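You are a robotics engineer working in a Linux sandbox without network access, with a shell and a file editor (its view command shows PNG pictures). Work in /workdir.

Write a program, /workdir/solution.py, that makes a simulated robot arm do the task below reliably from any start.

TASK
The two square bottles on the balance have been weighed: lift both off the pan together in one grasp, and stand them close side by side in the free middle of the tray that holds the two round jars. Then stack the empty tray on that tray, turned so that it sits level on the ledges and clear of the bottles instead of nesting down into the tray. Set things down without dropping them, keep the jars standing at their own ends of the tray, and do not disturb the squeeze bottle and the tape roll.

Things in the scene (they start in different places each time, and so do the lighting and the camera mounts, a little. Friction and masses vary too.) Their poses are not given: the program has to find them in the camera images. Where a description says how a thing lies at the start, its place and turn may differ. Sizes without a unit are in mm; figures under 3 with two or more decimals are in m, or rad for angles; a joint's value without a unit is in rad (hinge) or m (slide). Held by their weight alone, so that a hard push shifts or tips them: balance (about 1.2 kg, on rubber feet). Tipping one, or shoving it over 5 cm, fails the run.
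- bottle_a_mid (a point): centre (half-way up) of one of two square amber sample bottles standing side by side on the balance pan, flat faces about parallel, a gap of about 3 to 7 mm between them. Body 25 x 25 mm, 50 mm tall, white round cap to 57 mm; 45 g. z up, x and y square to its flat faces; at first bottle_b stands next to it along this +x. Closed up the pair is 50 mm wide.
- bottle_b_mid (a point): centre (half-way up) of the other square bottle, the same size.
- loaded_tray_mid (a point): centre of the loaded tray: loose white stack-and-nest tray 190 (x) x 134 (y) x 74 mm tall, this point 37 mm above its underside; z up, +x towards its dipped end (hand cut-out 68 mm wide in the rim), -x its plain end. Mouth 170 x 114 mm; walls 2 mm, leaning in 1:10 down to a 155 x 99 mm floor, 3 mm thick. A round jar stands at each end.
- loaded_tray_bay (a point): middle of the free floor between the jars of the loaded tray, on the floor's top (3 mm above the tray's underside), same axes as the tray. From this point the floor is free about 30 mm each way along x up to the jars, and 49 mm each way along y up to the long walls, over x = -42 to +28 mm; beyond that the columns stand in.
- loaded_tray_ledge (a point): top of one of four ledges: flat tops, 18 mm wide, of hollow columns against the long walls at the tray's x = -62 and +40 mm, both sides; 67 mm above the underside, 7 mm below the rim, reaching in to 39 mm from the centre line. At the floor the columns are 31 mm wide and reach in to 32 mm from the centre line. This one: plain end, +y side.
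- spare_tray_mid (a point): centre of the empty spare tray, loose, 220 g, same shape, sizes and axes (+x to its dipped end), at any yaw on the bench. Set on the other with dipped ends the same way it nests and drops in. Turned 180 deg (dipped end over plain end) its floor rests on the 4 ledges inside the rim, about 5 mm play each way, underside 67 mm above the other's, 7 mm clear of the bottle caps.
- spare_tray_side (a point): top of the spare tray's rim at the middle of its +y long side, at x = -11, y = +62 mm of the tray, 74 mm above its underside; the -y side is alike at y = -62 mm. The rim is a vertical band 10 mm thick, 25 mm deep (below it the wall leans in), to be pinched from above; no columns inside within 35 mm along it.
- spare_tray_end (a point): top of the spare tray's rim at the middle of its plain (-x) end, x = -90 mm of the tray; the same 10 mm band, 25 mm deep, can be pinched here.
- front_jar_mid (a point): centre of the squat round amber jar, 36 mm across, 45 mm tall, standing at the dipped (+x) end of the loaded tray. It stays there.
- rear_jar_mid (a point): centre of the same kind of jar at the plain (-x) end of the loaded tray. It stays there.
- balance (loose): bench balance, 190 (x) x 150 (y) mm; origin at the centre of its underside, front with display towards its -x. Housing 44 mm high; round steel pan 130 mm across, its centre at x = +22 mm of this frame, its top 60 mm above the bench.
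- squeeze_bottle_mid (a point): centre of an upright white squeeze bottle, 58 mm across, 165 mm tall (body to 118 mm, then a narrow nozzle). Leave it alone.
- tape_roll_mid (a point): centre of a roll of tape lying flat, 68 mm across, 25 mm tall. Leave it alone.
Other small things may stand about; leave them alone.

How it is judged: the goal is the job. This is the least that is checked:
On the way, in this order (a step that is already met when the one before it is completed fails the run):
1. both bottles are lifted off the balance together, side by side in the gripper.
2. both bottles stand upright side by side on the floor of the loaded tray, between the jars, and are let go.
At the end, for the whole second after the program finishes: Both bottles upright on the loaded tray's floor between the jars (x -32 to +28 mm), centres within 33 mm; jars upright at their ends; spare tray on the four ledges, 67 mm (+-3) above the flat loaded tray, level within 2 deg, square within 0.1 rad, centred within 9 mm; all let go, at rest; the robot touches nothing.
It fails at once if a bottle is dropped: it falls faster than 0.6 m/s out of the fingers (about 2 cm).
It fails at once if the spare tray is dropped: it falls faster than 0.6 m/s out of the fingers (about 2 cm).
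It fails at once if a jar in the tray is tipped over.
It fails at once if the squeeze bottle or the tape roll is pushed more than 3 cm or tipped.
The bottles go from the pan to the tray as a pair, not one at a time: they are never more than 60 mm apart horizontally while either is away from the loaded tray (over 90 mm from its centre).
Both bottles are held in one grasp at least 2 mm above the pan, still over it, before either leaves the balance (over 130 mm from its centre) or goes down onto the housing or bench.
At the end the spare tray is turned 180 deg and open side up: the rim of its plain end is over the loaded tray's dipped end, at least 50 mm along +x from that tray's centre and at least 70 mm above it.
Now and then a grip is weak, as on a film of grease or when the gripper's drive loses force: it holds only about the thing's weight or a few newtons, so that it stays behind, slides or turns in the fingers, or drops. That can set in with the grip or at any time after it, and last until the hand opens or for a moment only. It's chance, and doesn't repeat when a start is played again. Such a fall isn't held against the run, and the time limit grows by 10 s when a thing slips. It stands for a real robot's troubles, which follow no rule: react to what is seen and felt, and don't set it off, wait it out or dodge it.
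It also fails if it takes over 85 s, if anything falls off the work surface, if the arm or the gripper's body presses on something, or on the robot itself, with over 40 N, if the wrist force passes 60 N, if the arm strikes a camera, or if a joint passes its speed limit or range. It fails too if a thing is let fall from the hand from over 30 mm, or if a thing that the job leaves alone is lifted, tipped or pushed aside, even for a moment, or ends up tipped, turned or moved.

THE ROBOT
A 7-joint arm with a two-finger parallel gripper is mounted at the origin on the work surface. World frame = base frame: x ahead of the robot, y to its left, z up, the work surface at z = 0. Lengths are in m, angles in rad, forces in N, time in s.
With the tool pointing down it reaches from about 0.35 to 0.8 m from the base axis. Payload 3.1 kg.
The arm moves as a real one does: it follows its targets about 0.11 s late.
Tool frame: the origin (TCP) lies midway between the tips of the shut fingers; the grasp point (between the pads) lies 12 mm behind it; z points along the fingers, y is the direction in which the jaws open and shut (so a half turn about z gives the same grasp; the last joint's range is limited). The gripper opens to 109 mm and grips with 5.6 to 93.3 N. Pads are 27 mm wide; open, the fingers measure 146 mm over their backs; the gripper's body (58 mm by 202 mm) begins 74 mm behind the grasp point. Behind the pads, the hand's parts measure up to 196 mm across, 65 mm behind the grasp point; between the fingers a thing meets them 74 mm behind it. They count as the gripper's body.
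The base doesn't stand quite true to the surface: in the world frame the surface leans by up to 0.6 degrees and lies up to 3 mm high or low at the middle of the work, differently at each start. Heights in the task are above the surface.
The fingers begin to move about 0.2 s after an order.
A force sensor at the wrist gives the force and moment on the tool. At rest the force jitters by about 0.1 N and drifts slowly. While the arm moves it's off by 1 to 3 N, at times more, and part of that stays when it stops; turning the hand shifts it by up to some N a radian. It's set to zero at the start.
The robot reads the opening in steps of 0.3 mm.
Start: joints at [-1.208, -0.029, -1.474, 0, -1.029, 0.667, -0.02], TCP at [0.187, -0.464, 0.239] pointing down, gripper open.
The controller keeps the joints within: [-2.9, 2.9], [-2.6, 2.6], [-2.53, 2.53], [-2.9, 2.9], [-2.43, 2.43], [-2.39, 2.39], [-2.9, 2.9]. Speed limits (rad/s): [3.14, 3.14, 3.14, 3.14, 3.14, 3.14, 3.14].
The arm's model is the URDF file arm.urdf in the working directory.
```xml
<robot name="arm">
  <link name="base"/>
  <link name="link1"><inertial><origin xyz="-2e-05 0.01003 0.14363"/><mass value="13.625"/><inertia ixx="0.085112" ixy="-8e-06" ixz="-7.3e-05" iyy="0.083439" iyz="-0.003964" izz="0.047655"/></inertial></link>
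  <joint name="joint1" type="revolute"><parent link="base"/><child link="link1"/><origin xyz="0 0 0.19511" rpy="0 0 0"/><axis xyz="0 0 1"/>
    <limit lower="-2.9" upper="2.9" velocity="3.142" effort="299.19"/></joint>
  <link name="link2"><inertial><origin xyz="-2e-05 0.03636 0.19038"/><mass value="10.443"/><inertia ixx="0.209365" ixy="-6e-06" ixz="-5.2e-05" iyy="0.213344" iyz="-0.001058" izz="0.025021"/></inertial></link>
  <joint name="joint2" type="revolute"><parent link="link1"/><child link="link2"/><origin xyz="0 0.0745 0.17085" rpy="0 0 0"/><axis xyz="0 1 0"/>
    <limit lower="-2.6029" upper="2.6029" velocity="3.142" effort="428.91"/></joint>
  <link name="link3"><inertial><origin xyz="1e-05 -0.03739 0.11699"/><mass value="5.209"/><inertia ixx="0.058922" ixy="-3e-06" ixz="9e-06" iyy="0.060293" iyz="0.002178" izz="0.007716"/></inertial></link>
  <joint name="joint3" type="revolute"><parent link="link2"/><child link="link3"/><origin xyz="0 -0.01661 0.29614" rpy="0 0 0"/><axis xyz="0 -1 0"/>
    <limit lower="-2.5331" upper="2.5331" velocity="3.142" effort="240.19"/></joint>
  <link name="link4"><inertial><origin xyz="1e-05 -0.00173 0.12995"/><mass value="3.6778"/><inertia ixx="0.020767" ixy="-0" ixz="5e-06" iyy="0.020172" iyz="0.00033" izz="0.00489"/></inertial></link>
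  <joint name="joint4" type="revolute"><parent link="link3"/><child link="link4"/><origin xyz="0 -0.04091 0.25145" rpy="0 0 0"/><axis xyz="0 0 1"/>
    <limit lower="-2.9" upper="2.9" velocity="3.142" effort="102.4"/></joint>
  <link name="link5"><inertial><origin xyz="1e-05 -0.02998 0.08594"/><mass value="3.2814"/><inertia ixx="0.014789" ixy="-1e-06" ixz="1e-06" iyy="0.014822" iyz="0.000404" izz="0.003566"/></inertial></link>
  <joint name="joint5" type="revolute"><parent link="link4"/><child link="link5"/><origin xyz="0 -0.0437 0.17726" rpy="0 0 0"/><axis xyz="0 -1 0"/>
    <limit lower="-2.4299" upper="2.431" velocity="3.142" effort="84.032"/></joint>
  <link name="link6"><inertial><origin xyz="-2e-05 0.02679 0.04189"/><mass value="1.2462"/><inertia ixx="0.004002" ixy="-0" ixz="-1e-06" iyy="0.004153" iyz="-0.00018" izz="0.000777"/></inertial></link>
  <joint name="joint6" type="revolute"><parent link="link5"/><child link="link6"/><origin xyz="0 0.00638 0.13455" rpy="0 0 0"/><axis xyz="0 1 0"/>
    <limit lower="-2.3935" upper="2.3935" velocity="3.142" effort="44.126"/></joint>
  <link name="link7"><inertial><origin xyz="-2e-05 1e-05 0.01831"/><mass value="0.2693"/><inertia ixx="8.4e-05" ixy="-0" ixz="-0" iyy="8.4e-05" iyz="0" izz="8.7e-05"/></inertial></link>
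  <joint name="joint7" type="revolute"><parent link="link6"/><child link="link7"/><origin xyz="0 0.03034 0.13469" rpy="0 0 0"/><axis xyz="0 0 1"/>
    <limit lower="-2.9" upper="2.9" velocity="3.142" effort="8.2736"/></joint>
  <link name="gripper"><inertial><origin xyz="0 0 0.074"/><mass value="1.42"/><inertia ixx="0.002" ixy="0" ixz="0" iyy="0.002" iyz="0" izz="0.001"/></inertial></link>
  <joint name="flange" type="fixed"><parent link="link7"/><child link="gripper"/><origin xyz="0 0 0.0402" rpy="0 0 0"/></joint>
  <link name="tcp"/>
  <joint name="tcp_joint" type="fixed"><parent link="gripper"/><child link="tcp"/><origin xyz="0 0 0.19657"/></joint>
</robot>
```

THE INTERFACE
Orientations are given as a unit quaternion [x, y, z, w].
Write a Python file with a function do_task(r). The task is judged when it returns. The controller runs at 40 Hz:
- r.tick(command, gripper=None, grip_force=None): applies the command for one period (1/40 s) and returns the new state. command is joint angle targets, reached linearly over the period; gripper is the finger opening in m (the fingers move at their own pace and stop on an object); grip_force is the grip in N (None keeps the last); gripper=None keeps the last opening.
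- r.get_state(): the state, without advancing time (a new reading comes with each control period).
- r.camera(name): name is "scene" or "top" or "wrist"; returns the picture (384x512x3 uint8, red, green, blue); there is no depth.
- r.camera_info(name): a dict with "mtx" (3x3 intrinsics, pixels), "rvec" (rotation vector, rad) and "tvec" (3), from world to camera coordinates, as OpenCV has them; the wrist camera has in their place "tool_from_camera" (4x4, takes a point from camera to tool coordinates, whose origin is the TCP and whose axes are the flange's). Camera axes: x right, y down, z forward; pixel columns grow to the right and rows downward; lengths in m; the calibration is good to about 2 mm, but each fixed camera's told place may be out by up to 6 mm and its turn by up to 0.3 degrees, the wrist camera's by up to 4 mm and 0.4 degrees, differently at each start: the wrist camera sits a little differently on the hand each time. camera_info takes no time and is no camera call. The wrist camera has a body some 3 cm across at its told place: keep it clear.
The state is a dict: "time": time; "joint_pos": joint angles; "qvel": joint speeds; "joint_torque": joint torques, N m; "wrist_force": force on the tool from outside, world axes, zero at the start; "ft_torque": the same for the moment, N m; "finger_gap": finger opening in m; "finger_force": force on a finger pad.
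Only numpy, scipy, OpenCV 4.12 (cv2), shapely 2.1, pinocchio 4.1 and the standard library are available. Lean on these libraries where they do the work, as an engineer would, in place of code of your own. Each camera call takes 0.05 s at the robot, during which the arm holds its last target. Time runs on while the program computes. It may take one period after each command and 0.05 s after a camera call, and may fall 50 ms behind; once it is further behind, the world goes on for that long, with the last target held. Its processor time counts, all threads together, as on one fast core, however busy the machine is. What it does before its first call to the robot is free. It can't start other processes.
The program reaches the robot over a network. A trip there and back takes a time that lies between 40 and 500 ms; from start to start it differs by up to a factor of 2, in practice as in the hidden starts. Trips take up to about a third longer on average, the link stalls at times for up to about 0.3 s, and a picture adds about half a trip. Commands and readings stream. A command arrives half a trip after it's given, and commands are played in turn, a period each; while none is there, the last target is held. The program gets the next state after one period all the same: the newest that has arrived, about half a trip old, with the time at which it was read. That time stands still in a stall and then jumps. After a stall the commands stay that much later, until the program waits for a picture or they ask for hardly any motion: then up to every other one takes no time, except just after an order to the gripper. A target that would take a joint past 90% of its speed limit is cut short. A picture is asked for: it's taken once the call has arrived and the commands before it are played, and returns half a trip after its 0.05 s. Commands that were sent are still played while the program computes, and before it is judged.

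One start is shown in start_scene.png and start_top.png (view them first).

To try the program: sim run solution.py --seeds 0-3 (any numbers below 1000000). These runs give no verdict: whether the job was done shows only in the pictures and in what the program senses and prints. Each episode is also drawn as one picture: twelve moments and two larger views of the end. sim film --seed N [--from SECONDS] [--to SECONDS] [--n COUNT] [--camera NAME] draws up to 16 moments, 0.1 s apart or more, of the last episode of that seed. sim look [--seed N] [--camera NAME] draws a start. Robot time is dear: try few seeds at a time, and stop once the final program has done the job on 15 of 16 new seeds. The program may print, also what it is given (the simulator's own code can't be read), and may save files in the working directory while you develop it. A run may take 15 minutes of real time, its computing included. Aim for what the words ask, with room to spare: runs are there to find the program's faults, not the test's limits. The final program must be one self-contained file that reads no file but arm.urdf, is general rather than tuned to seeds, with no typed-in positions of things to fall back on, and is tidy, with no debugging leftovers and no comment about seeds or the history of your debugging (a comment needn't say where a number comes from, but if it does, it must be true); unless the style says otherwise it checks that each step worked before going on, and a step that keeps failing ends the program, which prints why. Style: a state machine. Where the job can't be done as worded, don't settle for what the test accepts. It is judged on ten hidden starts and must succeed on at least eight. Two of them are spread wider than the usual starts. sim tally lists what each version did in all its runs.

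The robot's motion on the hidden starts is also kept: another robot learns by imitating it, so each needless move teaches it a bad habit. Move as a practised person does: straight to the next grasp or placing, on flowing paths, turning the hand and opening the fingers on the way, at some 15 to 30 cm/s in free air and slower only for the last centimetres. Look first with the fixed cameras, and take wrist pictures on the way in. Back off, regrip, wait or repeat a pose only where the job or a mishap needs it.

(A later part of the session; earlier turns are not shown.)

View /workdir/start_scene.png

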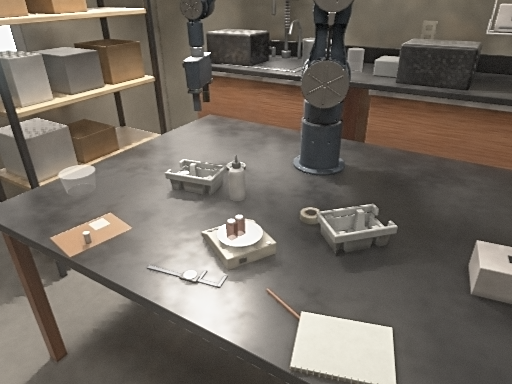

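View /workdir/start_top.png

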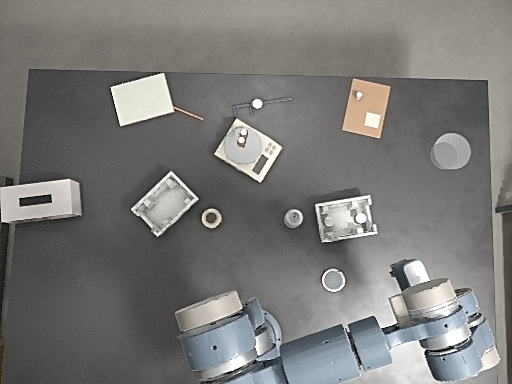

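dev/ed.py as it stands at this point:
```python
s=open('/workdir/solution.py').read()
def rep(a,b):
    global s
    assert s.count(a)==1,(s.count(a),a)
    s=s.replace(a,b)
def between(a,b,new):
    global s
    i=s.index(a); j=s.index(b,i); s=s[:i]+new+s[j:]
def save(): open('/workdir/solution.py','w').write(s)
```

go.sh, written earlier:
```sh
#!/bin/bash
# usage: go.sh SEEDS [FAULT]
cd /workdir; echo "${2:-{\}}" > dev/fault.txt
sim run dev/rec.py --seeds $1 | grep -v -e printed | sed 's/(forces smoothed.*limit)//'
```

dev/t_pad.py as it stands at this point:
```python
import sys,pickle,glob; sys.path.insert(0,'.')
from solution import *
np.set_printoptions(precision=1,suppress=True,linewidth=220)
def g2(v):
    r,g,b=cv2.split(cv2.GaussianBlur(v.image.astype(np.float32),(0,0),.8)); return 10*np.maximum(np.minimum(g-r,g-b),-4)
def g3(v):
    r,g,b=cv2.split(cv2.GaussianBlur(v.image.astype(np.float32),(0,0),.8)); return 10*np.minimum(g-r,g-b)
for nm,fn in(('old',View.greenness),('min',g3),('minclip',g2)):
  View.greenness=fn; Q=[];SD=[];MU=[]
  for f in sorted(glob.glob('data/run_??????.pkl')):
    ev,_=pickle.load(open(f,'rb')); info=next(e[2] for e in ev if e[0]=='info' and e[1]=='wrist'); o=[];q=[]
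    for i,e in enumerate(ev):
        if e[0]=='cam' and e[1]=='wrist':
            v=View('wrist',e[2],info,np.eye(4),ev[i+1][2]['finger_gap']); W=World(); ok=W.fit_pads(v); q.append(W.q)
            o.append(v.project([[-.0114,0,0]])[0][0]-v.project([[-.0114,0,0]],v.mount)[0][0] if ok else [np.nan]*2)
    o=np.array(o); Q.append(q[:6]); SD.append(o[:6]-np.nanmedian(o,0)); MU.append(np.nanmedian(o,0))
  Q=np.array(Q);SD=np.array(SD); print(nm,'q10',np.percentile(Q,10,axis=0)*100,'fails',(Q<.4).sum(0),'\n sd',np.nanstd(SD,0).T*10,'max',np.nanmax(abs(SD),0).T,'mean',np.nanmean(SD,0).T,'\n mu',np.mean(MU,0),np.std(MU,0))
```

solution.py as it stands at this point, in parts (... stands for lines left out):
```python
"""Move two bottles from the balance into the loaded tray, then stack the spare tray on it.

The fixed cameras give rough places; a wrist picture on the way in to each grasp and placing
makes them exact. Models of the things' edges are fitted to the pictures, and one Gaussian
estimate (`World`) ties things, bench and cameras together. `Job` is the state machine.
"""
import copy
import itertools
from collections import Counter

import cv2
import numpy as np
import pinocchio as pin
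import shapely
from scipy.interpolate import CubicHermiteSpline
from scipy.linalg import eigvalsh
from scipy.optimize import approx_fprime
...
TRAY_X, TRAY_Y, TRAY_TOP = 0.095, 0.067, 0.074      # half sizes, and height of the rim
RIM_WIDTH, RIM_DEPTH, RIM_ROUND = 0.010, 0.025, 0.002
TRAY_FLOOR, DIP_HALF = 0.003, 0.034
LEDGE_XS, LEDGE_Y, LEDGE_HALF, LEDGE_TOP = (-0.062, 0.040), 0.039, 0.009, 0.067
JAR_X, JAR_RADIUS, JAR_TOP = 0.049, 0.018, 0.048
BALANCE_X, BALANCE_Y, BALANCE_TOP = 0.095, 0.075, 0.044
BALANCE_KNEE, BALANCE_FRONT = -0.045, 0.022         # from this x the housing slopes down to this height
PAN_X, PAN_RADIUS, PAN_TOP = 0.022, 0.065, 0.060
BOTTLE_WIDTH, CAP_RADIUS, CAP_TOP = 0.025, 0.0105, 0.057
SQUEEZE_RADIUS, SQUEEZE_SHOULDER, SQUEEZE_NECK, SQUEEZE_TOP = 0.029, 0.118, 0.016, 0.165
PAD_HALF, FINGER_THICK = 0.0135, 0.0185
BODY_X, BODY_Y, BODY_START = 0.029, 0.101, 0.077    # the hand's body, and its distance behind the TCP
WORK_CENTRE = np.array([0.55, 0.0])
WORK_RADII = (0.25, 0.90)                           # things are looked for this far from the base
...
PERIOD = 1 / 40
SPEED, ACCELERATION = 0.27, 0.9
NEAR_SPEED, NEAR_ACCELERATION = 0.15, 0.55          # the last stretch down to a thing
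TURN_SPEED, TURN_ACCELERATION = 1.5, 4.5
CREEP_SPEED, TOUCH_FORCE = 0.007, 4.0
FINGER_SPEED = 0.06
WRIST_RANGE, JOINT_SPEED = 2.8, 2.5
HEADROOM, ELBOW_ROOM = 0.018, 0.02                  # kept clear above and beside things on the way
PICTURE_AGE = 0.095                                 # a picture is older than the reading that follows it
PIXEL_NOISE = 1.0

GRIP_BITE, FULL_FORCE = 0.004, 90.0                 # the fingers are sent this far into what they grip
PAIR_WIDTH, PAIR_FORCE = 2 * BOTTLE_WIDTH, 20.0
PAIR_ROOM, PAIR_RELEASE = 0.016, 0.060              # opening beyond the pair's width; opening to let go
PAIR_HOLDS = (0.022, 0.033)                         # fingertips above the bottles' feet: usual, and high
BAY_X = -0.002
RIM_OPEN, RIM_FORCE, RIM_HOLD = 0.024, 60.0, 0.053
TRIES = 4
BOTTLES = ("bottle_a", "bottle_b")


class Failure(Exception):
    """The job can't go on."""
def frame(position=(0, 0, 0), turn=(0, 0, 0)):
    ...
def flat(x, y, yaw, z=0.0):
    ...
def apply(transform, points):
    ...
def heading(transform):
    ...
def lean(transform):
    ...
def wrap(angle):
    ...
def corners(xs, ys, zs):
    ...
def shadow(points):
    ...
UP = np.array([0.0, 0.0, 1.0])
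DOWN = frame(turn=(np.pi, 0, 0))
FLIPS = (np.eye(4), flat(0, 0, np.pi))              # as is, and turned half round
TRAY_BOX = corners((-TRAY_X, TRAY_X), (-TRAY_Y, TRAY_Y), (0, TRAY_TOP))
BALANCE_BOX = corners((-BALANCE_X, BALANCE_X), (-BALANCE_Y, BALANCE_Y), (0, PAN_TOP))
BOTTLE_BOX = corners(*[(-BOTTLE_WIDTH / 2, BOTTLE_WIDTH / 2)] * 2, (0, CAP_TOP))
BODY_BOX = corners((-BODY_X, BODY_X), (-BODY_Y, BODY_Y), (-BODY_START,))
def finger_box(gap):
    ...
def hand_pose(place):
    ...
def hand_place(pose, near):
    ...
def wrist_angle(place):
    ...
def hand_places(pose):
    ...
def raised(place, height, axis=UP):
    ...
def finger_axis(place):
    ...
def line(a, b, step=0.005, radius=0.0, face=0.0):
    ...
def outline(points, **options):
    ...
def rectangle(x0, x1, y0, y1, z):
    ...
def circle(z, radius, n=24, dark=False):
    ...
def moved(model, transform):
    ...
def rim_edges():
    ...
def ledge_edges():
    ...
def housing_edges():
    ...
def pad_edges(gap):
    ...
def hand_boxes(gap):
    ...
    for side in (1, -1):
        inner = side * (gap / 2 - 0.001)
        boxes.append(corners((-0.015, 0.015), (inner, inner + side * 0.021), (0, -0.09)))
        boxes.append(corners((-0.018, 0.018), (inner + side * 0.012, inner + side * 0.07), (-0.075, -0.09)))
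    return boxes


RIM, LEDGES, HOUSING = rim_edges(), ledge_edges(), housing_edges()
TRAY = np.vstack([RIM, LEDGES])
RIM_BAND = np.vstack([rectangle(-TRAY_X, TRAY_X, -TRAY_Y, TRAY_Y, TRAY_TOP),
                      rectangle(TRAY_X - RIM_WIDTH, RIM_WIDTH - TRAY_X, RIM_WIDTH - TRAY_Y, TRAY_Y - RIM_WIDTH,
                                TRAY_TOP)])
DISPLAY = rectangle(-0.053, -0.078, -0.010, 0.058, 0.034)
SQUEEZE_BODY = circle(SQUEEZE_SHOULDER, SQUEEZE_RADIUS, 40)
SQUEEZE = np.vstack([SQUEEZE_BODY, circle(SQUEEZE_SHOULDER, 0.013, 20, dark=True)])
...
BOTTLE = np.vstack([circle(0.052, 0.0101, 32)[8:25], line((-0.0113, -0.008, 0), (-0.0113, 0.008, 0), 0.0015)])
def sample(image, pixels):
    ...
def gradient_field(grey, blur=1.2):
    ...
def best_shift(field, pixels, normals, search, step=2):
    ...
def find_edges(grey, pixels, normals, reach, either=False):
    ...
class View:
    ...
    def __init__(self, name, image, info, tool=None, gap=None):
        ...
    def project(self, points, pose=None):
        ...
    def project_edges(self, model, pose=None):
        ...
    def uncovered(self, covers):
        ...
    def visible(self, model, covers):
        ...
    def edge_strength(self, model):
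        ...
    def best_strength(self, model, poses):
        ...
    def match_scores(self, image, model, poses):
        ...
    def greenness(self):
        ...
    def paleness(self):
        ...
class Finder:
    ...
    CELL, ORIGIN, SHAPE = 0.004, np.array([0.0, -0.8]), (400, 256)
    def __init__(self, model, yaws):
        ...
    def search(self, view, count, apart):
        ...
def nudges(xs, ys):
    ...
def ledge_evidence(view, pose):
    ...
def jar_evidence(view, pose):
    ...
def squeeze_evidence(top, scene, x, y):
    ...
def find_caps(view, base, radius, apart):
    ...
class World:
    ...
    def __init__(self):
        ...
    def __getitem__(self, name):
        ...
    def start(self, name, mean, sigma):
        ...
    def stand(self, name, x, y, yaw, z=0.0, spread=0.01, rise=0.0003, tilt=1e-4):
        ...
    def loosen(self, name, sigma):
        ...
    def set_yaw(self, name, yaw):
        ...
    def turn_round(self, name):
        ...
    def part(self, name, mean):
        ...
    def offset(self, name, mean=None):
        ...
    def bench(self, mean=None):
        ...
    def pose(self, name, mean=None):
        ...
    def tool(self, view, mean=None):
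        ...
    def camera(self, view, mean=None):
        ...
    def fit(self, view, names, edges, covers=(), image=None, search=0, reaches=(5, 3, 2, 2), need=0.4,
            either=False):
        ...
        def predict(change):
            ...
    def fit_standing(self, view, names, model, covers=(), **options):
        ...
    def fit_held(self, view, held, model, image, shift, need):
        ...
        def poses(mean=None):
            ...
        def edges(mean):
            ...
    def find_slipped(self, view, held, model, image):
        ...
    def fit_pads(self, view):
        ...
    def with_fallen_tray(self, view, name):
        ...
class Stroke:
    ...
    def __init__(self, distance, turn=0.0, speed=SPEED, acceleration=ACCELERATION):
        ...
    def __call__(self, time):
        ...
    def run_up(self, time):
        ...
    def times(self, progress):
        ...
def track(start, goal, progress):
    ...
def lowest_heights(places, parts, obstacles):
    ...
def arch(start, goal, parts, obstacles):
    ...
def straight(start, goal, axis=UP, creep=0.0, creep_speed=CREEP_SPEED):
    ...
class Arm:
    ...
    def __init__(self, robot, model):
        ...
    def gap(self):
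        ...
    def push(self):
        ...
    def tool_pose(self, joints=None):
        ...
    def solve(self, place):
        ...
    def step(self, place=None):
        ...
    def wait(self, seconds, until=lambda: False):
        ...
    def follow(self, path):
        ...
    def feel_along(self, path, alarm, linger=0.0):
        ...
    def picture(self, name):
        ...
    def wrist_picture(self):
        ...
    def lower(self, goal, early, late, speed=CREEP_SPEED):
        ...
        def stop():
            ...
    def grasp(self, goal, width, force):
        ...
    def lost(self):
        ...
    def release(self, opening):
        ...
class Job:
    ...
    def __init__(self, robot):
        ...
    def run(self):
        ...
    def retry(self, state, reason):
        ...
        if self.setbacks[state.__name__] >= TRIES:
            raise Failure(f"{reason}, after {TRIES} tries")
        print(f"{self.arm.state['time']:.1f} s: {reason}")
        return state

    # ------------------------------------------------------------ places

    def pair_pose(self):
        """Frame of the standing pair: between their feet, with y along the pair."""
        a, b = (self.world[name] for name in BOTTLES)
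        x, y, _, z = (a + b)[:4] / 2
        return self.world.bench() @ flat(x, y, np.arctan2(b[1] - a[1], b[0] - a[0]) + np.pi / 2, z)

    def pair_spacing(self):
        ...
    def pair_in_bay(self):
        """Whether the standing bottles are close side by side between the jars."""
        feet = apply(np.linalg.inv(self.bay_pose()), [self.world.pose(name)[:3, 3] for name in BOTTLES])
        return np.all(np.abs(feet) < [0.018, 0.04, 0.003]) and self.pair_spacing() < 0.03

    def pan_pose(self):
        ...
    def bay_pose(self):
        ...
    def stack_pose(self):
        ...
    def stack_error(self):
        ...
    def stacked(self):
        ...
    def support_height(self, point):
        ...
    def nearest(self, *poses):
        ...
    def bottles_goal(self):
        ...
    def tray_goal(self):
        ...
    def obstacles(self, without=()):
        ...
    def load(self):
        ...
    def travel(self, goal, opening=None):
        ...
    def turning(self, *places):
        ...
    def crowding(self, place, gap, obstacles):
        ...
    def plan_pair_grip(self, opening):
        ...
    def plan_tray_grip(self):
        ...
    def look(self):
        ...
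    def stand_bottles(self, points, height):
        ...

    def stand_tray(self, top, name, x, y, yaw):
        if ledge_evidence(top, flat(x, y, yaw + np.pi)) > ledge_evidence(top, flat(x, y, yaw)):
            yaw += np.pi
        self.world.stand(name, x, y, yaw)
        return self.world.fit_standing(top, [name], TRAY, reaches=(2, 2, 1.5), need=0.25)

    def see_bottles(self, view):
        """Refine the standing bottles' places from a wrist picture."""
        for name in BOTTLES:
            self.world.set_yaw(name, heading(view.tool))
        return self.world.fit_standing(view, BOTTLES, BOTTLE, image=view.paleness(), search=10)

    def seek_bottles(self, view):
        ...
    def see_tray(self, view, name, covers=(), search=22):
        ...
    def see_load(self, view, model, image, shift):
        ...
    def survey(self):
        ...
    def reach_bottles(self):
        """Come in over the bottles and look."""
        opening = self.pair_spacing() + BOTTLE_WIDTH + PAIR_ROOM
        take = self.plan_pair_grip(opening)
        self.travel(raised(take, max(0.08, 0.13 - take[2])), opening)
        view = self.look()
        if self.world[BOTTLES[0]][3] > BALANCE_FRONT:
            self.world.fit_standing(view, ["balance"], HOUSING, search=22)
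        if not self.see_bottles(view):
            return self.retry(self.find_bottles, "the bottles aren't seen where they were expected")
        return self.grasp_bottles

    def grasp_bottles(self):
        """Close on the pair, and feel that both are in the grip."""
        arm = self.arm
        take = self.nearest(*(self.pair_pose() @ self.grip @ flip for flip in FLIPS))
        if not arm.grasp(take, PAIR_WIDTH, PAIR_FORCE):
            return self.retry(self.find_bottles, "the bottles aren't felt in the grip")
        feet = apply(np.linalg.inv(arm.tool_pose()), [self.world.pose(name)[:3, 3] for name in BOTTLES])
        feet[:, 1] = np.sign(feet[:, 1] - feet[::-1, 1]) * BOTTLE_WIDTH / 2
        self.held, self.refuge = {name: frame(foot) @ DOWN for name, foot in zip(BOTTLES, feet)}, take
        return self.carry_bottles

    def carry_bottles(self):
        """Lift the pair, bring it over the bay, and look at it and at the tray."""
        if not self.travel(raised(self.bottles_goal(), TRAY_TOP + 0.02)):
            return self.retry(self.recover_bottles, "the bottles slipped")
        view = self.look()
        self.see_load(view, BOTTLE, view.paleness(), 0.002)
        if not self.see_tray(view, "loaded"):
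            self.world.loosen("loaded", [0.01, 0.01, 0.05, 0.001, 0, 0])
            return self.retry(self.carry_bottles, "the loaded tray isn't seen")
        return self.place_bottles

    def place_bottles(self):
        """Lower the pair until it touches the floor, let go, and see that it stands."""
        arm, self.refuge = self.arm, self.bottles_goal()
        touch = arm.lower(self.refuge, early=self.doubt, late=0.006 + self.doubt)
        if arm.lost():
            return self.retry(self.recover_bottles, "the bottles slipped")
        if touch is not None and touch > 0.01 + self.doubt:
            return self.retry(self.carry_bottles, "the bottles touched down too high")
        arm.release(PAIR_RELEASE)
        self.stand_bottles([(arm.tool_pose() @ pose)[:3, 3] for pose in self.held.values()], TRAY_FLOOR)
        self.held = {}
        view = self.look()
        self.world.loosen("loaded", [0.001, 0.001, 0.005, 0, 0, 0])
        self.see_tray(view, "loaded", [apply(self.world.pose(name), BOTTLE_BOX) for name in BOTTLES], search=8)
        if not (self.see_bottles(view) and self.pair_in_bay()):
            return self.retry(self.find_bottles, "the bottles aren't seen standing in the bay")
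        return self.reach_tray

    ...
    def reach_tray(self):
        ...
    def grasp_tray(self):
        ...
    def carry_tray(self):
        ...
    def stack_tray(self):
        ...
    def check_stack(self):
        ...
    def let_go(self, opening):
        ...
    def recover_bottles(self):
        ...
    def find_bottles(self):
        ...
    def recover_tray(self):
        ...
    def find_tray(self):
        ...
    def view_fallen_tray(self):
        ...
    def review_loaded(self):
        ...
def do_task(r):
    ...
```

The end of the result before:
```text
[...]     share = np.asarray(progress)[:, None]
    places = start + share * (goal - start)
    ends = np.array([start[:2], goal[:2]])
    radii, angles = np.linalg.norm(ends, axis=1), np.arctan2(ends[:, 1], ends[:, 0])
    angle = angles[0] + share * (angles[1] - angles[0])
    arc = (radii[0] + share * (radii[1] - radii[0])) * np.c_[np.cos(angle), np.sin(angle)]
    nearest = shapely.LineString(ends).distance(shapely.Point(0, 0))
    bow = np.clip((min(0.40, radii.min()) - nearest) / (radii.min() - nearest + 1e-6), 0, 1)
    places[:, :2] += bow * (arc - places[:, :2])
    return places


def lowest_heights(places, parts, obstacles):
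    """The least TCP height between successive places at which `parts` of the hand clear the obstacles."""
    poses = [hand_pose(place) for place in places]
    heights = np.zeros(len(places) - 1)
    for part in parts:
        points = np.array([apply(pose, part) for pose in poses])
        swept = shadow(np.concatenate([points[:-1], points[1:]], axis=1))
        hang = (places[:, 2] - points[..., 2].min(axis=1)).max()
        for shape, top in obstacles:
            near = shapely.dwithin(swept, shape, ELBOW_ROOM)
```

```bash
cd /workdir; python - <<'E'
import sys; sys.path.insert(0,'dev')
from ed import *
rep('''        if self.world[BOTTLES[0]][3] > BALANCE_FRONT:
            self.world.fit_standing(view, ["balance"], HOUSING, search=22)
''','''        if self.world[BOTTLES[0]][3] == PAN_TOP or self.support_height(self.pair_pose()[:3, 3]) == PAN_TOP:
            self.see_balance(view)
''')
rep("if self.world[BOTTLES[0]][3] == PAN_TOP or self.support_height(","if self.support_height(")
rep('''    def see_bottles(self, view):
''','''    def see_balance(self, view):
        """Refine the balance's place from a wrist picture; the bottles' rough places go along with it."""
        on_pan = apply(np.linalg.inv(self.pan_pose()), self.bottle_feet())
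        self.world.fit_standing(view, ["balance"], HOUSING, search=22)
        self.stand_bottles(apply(self.pan_pose(), on_pan), PAN_TOP)

    def see_bottles(self, view):
''')
import ed
ed.s=ed.s.replace("[self.world.pose(name)[:3, 3] for name in BOTTLES]","self.bottle_feet()")
rep('''    def pair_pose(self):
''','''    def bottle_feet(self):
        return [self.world.pose(name)[:3, 3] for name in BOTTLES]

    def pair_pose(self):
''')
rep("makes them exact.","refines them.")
rep("GRIP_BITE, FULL_FORCE = 0.004, 90.0                 # the fingers are sent this far into what they grip","GRIP_BITE = 0.004                                   # the fingers are sent this far into what they grip\nFULL_FORCE = 90.0                                   # for a grip that is felt to give way")
rep("RIM_OPEN, RIM_FORCE, RIM_HOLD = 0.024, 60.0, 0.053","RIM_OPEN, RIM_FORCE = 0.024, 60.0\nRIM_HOLD = 0.053                                    # fingertips above the tray's underside")
rep("BAY_X = -0.002","BAY_X = -0.002                                      # middle of the free floor, along the tray")
rep("RIM, LEDGES, HOUSING = rim_edges(), ledge_edges(), housing_edges()\nTRAY = np.vstack([RIM, LEDGES])","LEDGES, HOUSING = ledge_edges(), housing_edges()\nTRAY = np.vstack([rim_edges(), LEDGES])")
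save()
E
python dev/replay.py 822052 | grep -v '\[\] ok' | head -6; sim run solution.py --seeds 100-107 | grep -v printed | sed 's/(forces smoothed.*limit)//'
```

```text
survey
reach_bottles
   2 ['balance'] ok=1.00 n=100 17ms [581.4  77.2 344.4  -0.    0.   -0. ] bench [ 0.7  2.9 -6.1]
   2 ('bottle_a', 'bottle_b') ok=0.71 n=56 24ms [  608.8    60.1 -2721.4    60.     -0.     -0. ] [  597.2    87.6 -2786.7    60.     -0.     -0. ] bench [ 0.6  2.9 -5.2]
grasp_bottles
carry_bottles
seed 100: ran (19.86 s, 0.16 s of it while the program computed)
  peaks : {'wrist_N': 7.38, 'joint_speed': 0.58}
    Done: the bottles stand in the bay, and the spare tray is seen (1.6, 0.8, 0.3) mm from its seat on the ledges.
seed 101: ran (22.12 s, 0.18 s of it while the program computed)
  peaks : {'wrist_N': 9.23, 'joint_speed': 0.44}
    Done: the bottles stand in the bay, and the spare tray is seen (-1.0, -0.5, 0.8) mm from its seat on the ledges.
seed 102: ran (20.85 s, 0.4 s of it while the program computed)
  peaks : {'wrist_N': 11.49, 'joint_speed': 0.5}
    Done: the bottles stand in the bay, and the spare tray is seen (0.6, 0.8, 1.1) mm from its seat on the ledges.
seed 103: ran (19.46 s, 0.57 s of it while the program computed)
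  peaks : {'wrist_N': 5.64, 'joint_speed': 0.52}
    Done: the bottles stand in the bay, and the spare tray is seen (-0.3, 1.2, 1.2) mm from its seat on the ledges.
seed 104: ran (23.27 s, 0.16 s of it while the program computed)
  peaks : {'wrist_N': 15.45, 'joint_speed': 0.39}
    Done: the bottles stand in the bay, and the spare tray is seen (1.3, 0.8, 1.1) mm from its seat on the ledges.
seed 105: ran (22.82 s, 0.32 s of it while the program computed)
  peaks : {'wrist_N': 9.63, 'joint_speed': 0.56}
    Done: the bottles stand in the bay, and the spare tray is seen (-0.2, -0.7, 0.4) mm from its seat on the ledges.
seed 106: ran (25.88 s, 0.17 s of it while the program computed)
  peaks : {'wrist_N': 7.53, 'joint_speed': 0.47}
    2.8 s: the bottles aren't seen where they were expected
    4.7 s: the bottles aren't seen where they were expected
    6.8 s: the bottles aren't seen where they were expected
    Done: the bottles stand in the bay, and the spare tray is seen (0.1, -0.3, 0.5) mm from its seat on the ledges.
seed 107: ran (19.32 s, 0.24 s of it while the program computed)
  peaks : {'wrist_N': 10.17, 'joint_speed': 0.23}
    Done: the bottles stand in the bay, and the spare tray is seen (1.4, -0.5, 0.5) mm from its seat on the ledges.
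seed 100 drawn, picture: /workdir/pics/film_44_100.png
seed 101 drawn, picture: /workdir/pics/film_44_101.png
seed 102 drawn, picture: /workdir/pics/film_44_102.png
seed 103 drawn, picture: /workdir/pics/film_44_103.png
seed 104 drawn, picture: /workdir/pics/film_44_104.png
seed 105 drawn, picture: /workdir/pics/film_44_105.png
seed 106 drawn, picture: /workdir/pics/film_44_106.png
seed 107 drawn, picture: /workdir/pics/film_44_107.png
8 run
```

```bash
cd /workdir; dev/go.sh 106 | tee /tmp/o; n=$(grep -o 'rec [0-9]*' /tmp/o | cut -c5-); python dev/replay.py $n | head -24; python -c "
import cv2; a=cv2.imread('/tmp/m.png'); cv2.imwrite('/tmp/m.png',a[:960])"
```

View /tmp/m.png

```text
seed 106: ran (9.71 s, 0.31 s of it while the program computed)
  peaks : {'wrist_N': 3.67, 'joint_speed': 0.5}
    rec 203589 
    2.8 s: the bottles aren't seen where they were expected
    4.6 s: the bottles aren't seen where they were expected
    6.2 s: the bottles aren't seen where they were expected
    Stopped the bottles aren't seen where they were expected, after 4 tries
seed 106 drawn, picture: /workdir/pics/film_45_106.png
1 run
survey
   1 [] ok=0.65 n=26 8ms [-0.5  0.3  2.   0.  -0.1 -0.5] bench [0. 0. 0.]
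reach_bottles
   2 [] ok=0.00 n=26 11ms [-0.5  0.3  2.   0.  -0.1 -0.5] bench [ 1.2 -1.7 -1. ]
   2 ['balance'] ok=0.98 n=119 21ms [ 513.6 -258.7 6073.5   -0.    -0.    -0. ] bench [ 0.  -1.3 -9.6]
   2 ('bottle_a', 'bottle_b') ok=0.00 n=56 24ms [ 528.6 -265.8 2694.4   60.     0.     0. ] [ 541.3 -239.9 2694.4   60.     0.     0. ] bench [ 0.  -1.3 -9.6]
2.8 s: the bottles aren't seen where they were expected
find_bottles
   3 [] ok=0.00 n=26 11ms [-0.8 -0.1  1.7 -2.   1.1 -1.3] bench [ 0.  -1.3 -9.6]
   3 ('bottle_a', 'bottle_b') ok=0.00 n=56 26ms [ 532.5 -265.8 2686.4   60.     0.     0. ] [ 566.7 -230.1 2686.4   60.     0.     0. ] bench [ 0.  -1.3 -9.6]
reach_bottles
   4 [] ok=0.00 n=26 10ms [-0.8 -0.1  1.7 -2.   1.1 -1.3] bench [ 0.  -1.3 -9.6]
   4 ['balance'] ok=0.89 n=124 23ms [ 514.  -258.5 6072.2   -0.    -0.    -0. ] bench [ -0.2  -0.8 -13. ]
   4 ('bottle_a', 'bottle_b') ok=0.00 n=56 23ms [ 532.9 -265.6 2378.4   60.     0.     0. ] [ 567.1 -230.  2378.4   60.     0.     0. ] bench [ -0.2  -0.8 -13. ]
4.6 s: the bottles aren't seen where they were expected
find_bottles
   5 [] ok=0.00 n=26 11ms [-1.  -0.2  1.7 -2.4  2.2 -1.2] bench [ -0.2  -0.8 -13. ]
   5 ('bottle_a', 'bottle_b') ok=0.00 n=50 24ms [ 493.1 -217.2 2377.3   60.     0.     0. ] [ 483.5 -247.9 2377.3   60.     0.     0. ] bench [ -0.2  -0.8 -13. ]
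reach_bottles
   6 [] ok=0.00 n=26 10ms [-1.  -0.2  1.7 -2.4  2.2 -1.2] bench [ -0.2  -0.8 -13. ]
   6 ['balance'] ok=0.98 n=128 22ms [ 514.5 -259.1 6071.8   -0.     0.    -0. ] bench [ -0.1  -0.7 -15.2]
   6 ('bottle_a', 'bottle_b') ok=0.00 n=56 23ms [ 493.7 -217.8 2835.4   60.     0.     0. ] [ 484.1 -248.5 2835.4   60.     0.     0. ] bench [ -0.1  -0.7 -15.2]
6.2 s: the bottles aren't seen where they were expected
find_bottles
```

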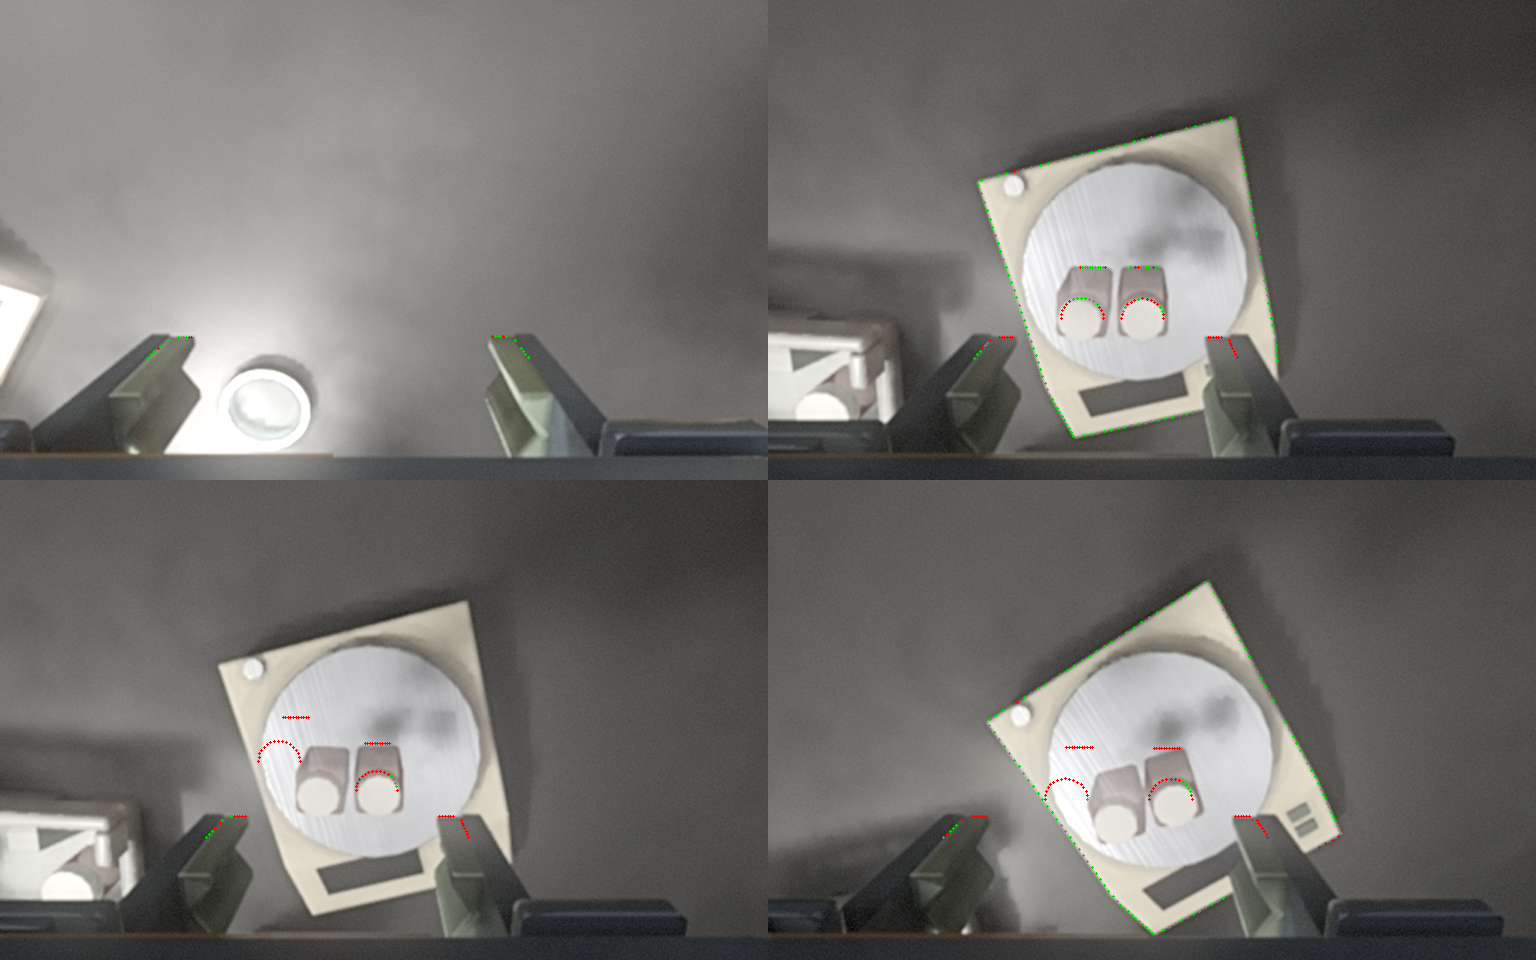

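```bash
cd /workdir; (for s in $(seq 200 259); do p=$(sim look --seed $s --camera wrist | awk '{print $2}'); mv $p data/look/wrist_$s.png; done) 
cat > dev/collect.py <<'E'
"""Collects (world, view) pairs at each bottle fit of all recorded runs."""
import sys,pickle,glob,io,contextlib; sys.path.insert(0,'.')
from solution import *
src=open('dev/replay.py').read(); src=src[:src.index("T=[v[1]")]
f0=World.fit; w0=Arm.wrist_picture; sb=Job.see_bottles; sl=Job.see_load; look0=Job.look; out=[]
def a(j,v): out.append(('stand',cur,copy.deepcopy(j.world),v,None)); return sb(j,v)
def b(j,v,m,*x):
    if m is BOTTLE: out.append(('held',cur,copy.deepcopy(j.world),v,dict(j.held)))
    return sl(j,v,m,*x)
Job.see_bottles=a; Job.see_load=b
for fn in sorted(glob.glob('data/run_??????.pkl')):
    ev,marks=pickle.load(open(fn,'rb')); cur=fn[9:15]
    if any(n=='recover_bottles' for _,n in marks): continue
    i=[k for k,e in enumerate(ev) if e[0]=='cam'][2]; early=ev[i+1][2]['time']<1.2
    Job.look=look0 if early else (lambda j:(None if 'balance' not in j.world.slots else look0(j)))
    World.fit=f0; Arm.wrist_picture=w0; sys.argv=[0,cur]; n0=len(out)
    with contextlib.redirect_stdout(io.StringIO()): exec(src,{})
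    if cur=='203589': del out[n0+1:]
pickle.dump(out,open('/tmp/bot.pkl','wb')); print(len(out))
E
python dev/collect.py
cat > dev/t_bot.py <<'E'
import sys,pickle; sys.path.insert(0,'.')
from solution import *
np.set_printoptions(precision=2,suppress=True,linewidth=220)
D=pickle.load(open('/tmp/bot.pkl','rb')); rng=np.random.default_rng(0)
def wash(im,k):
    f=im.astype(np.float32); g=f.mean(2,keepdims=True); return (g+(f-g)*k+rng.normal(0,1.0*(k<1),f.shape)).clip(0,255).astype(np.uint8)
ref={}
for sat in(1,.3):
 for wg in(0,.15,.3,.5,1):
  Q={'pan':[],'tray':[],'held':[]};E={k:[] for k in Q}
  for i,(kind,cur,W,v,held) in enumerate(D):
    W=copy.deepcopy(W); v=copy.copy(v); v.image=wash(v.image,sat); r,g,_=cv2.split(v.image.astype(np.float32))
    im=cv2.GaussianBlur(np.minimum(4*(g-r),10)+wg*v.grey,(0,0),.6)
    if held:
        k='held'; f0=W.fit; qq=[]; W.fit=lambda *a,**kw:(qq.append(f0(*a,**kw)),qq[-1])[1]; h=W.fit_held(v,held,BOTTLE,im,.002,.01); q=qq[0]; p=np.array([x[:3,3] for x in (h or held).values()])
    else:
        k='pan' if W['bottle_a'][3]>.03 else 'tray'
        for n in BOTTLES: W.set_yaw(n,heading(v.tool))
        q=W.fit_standing(v,BOTTLES,BOTTLE,image=im,search=10,need=.01); p=apply(np.linalg.inv(v.tool),[W.pose(n)[:3,3] for n in BOTTLES])
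    ref.setdefault(i,p); Q[k].append(q); E[k].append((p-ref[i])*1e3)
    if cur=='203589' and sat==1: print('   106:',round(q,2),end='')
  print('\n',sat,wg,*[f'| {k} q {np.percentile(Q[k],[0,10,50])} dx {np.mean(E[k],(0,1))[0]:.2f} max {np.abs(E[k]).max():.1f}' for k in Q])
E
python dev/t_bot.py
```

```bash
cd /workdir; cat > dev/t_pad2.py <<'E'
import sys,pickle,glob; sys.path.insert(0,'.')
from solution import *
np.set_printoptions(precision=2,suppress=True,linewidth=220)
runs=[]
for f in sorted(glob.glob('data/run_??????.pkl')):
    ev,_=pickle.load(open(f,'rb')); info=next(e[2] for e in ev if e[0]=='info' and e[1]=='wrist')
    runs.append((f[9:15],[View('wrist',e[2],info,np.eye(4),ev[i+1][2]['finger_gap']) for i,e in enumerate(ev) if e[0]=='cam' and e[1]=='wrist']))
print('told varies',np.ptp([r[1][0].mount for r in runs],axis=0).max())
starts=[View('wrist',cv2.imread(f)[...,::-1].copy(),info,np.eye(4),.1093) for f in sorted(glob.glob('data/look/wrist_*.png'))]
def fit(v,gain,blur):
    r,g,b=cv2.split(v.image.astype(np.float32)); im=cv2.GaussianBlur(gain*(g-(r+b)/2),(0,0),blur); W=World(); P=pad_edges(v.gap)
    q=W.fit(v,[],lambda m:moved(P,W.tool(v,m)),image=im,search=10,reaches=(3,2,2),need=.01)
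    return q,*(v.project([[-.0114,0,0]])[0][0]-v.project([[-.0114,0,0]],v.mount)[0][0])
for gain,blur in((8,.8),(16,.8),(16,1.2),(24,1.2),(24,1.6)):
    A=[]
    for n,vs in runs:
        o=np.array([fit(v,gain,blur) for v in vs]); 
        if n=='203589': w=o.copy()
        o[:,1:]-=np.median(o[o[:,0]>=.4,1:],0); A.append(o)
    A=np.vstack(A); ok=A[:,0]>=.4; S=np.array([fit(v,gain,blur) for v in starts])
    print(gain,blur,'fail',(~ok).sum(),'of',len(A),'sd',A[ok,1:].std(0),'max',abs(A[ok,1:]).max(0),'start fails',(S[:,0]<.4).sum(),np.sort(S[:,0])[:4],'106',w[:5,0],w[:5,2])
E
python dev/t_pad2.py
```

```text
58
   106: 0.38
 1 0 | pan q [0.38 0.64 0.78] dx 0.00 max 0.0 | tray q [0.51 0.53 0.86] dx 0.00 max 0.0 | held q [0.73 0.91 1.  ] dx 0.00 max 0.0
   106: 0.75
 1 0.15 | pan q [0.74 0.77 0.94] dx -0.03 max 0.3 | tray q [0.49 0.53 0.88] dx 0.05 max 0.3 | held q [0.73 0.9  1.  ] dx -0.04 max 0.2
   106: 0.89
 1 0.3 | pan q [0.72 0.83 0.94] dx -0.03 max 0.4 | tray q [0.51 0.53 0.86] dx 0.07 max 0.6 | held q [0.66 0.88 1.  ] dx -0.06 max 0.2
   106: 0.94
 1 0.5 | pan q [0.67 0.87 1.  ] dx -0.04 max 0.4 | tray q [0.55 0.58 0.86] dx 0.11 max 0.8 | held q [0.58 0.78 0.91] dx -0.09 max 0.7
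   106: 0.97
 1 1 | pan q [0.65 0.77 0.97] dx -0.05 max 0.7 | tray q [0.57 0.61 0.78] dx 0.14 max 1.4 | held q [0.31 0.58 0.82] dx -0.13 max 1.8

 0.3 0 | pan q [0.   0.22 0.35] dx -0.11 max 1.0 | tray q [0.31 0.35 0.43] dx -0.29 max 1.7 | held q [0.07 0.28 0.41] dx -0.47 max 1.8

 0.3 0.15 | pan q [0.5 0.7 0.8] dx -0.08 max 0.6 | tray q [0.54 0.59 0.72] dx -0.11 max 1.4 | held q [0.47 0.57 0.68] dx -0.29 max 1.4

 0.3 0.3 | pan q [0.67 0.73 0.9 ] dx -0.04 max 0.7 | tray q [0.51 0.58 0.69] dx -0.01 max 1.6 | held q [0.44 0.55 0.75] dx -0.20 max 1.5

 0.3 0.5 | pan q [0.65 0.71 0.86] dx -0.06 max 0.6 | tray q [0.51 0.56 0.71] dx 0.10 max 1.4 | held q [0.37 0.45 0.73] dx -0.19 max 1.6

 0.3 1 | pan q [0.63 0.77 0.89] dx -0.06 max 0.8 | tray q [0.48 0.56 0.68] dx 0.13 max 1.4 | held q [0.25 0.45 0.62] dx -0.20 max 1.8
```

```text
told varies 8.872033751827768e-06
8 0.8 fail 17 of 193 sd [0.36 0.3 ] max [2.67 1.02] start fails 0 [0.49 0.52 0.58 0.62] 106 [0.65 0.04 0.08 0.   0.1 ] [-0.15  0.33 -0.33  0.   -0.11]
16 0.8 fail 4 of 193 sd [0.39 0.37] max [2.67 1.73] start fails 0 [0.49 0.52 0.62 0.66] 106 [0.73 0.48 0.57 0.73 0.45] [-0.17  0.64 -0.12  0.08 -0.3 ]
16 1.2 fail 4 of 193 sd [0.35 0.33] max [2.73 1.44] start fails 1 [0.39 0.58 0.74 0.74] 106 [0.79 0.67 0.43 0.73 0.54] [-0.02  0.29 -0.02 -0.07 -0.03]
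24 1.2 fail 1 of 193 sd [0.35 0.37] max [2.73 1.92] start fails 1 [0.39 0.58 0.74 0.74] 106 [0.79 0.94 0.79 0.7  0.66] [-0.02  0.31 -0.05 -0.18  0.01]
24 1.6 fail 2 of 193 sd [0.35 0.33] max [2.77 1.18] start fails 0 [0.59 0.65 0.66 0.8 ] 106 [0.89 0.88 0.79 0.81 0.64] [-0.04  0.25 -0.07 -0.01  0.19]
```

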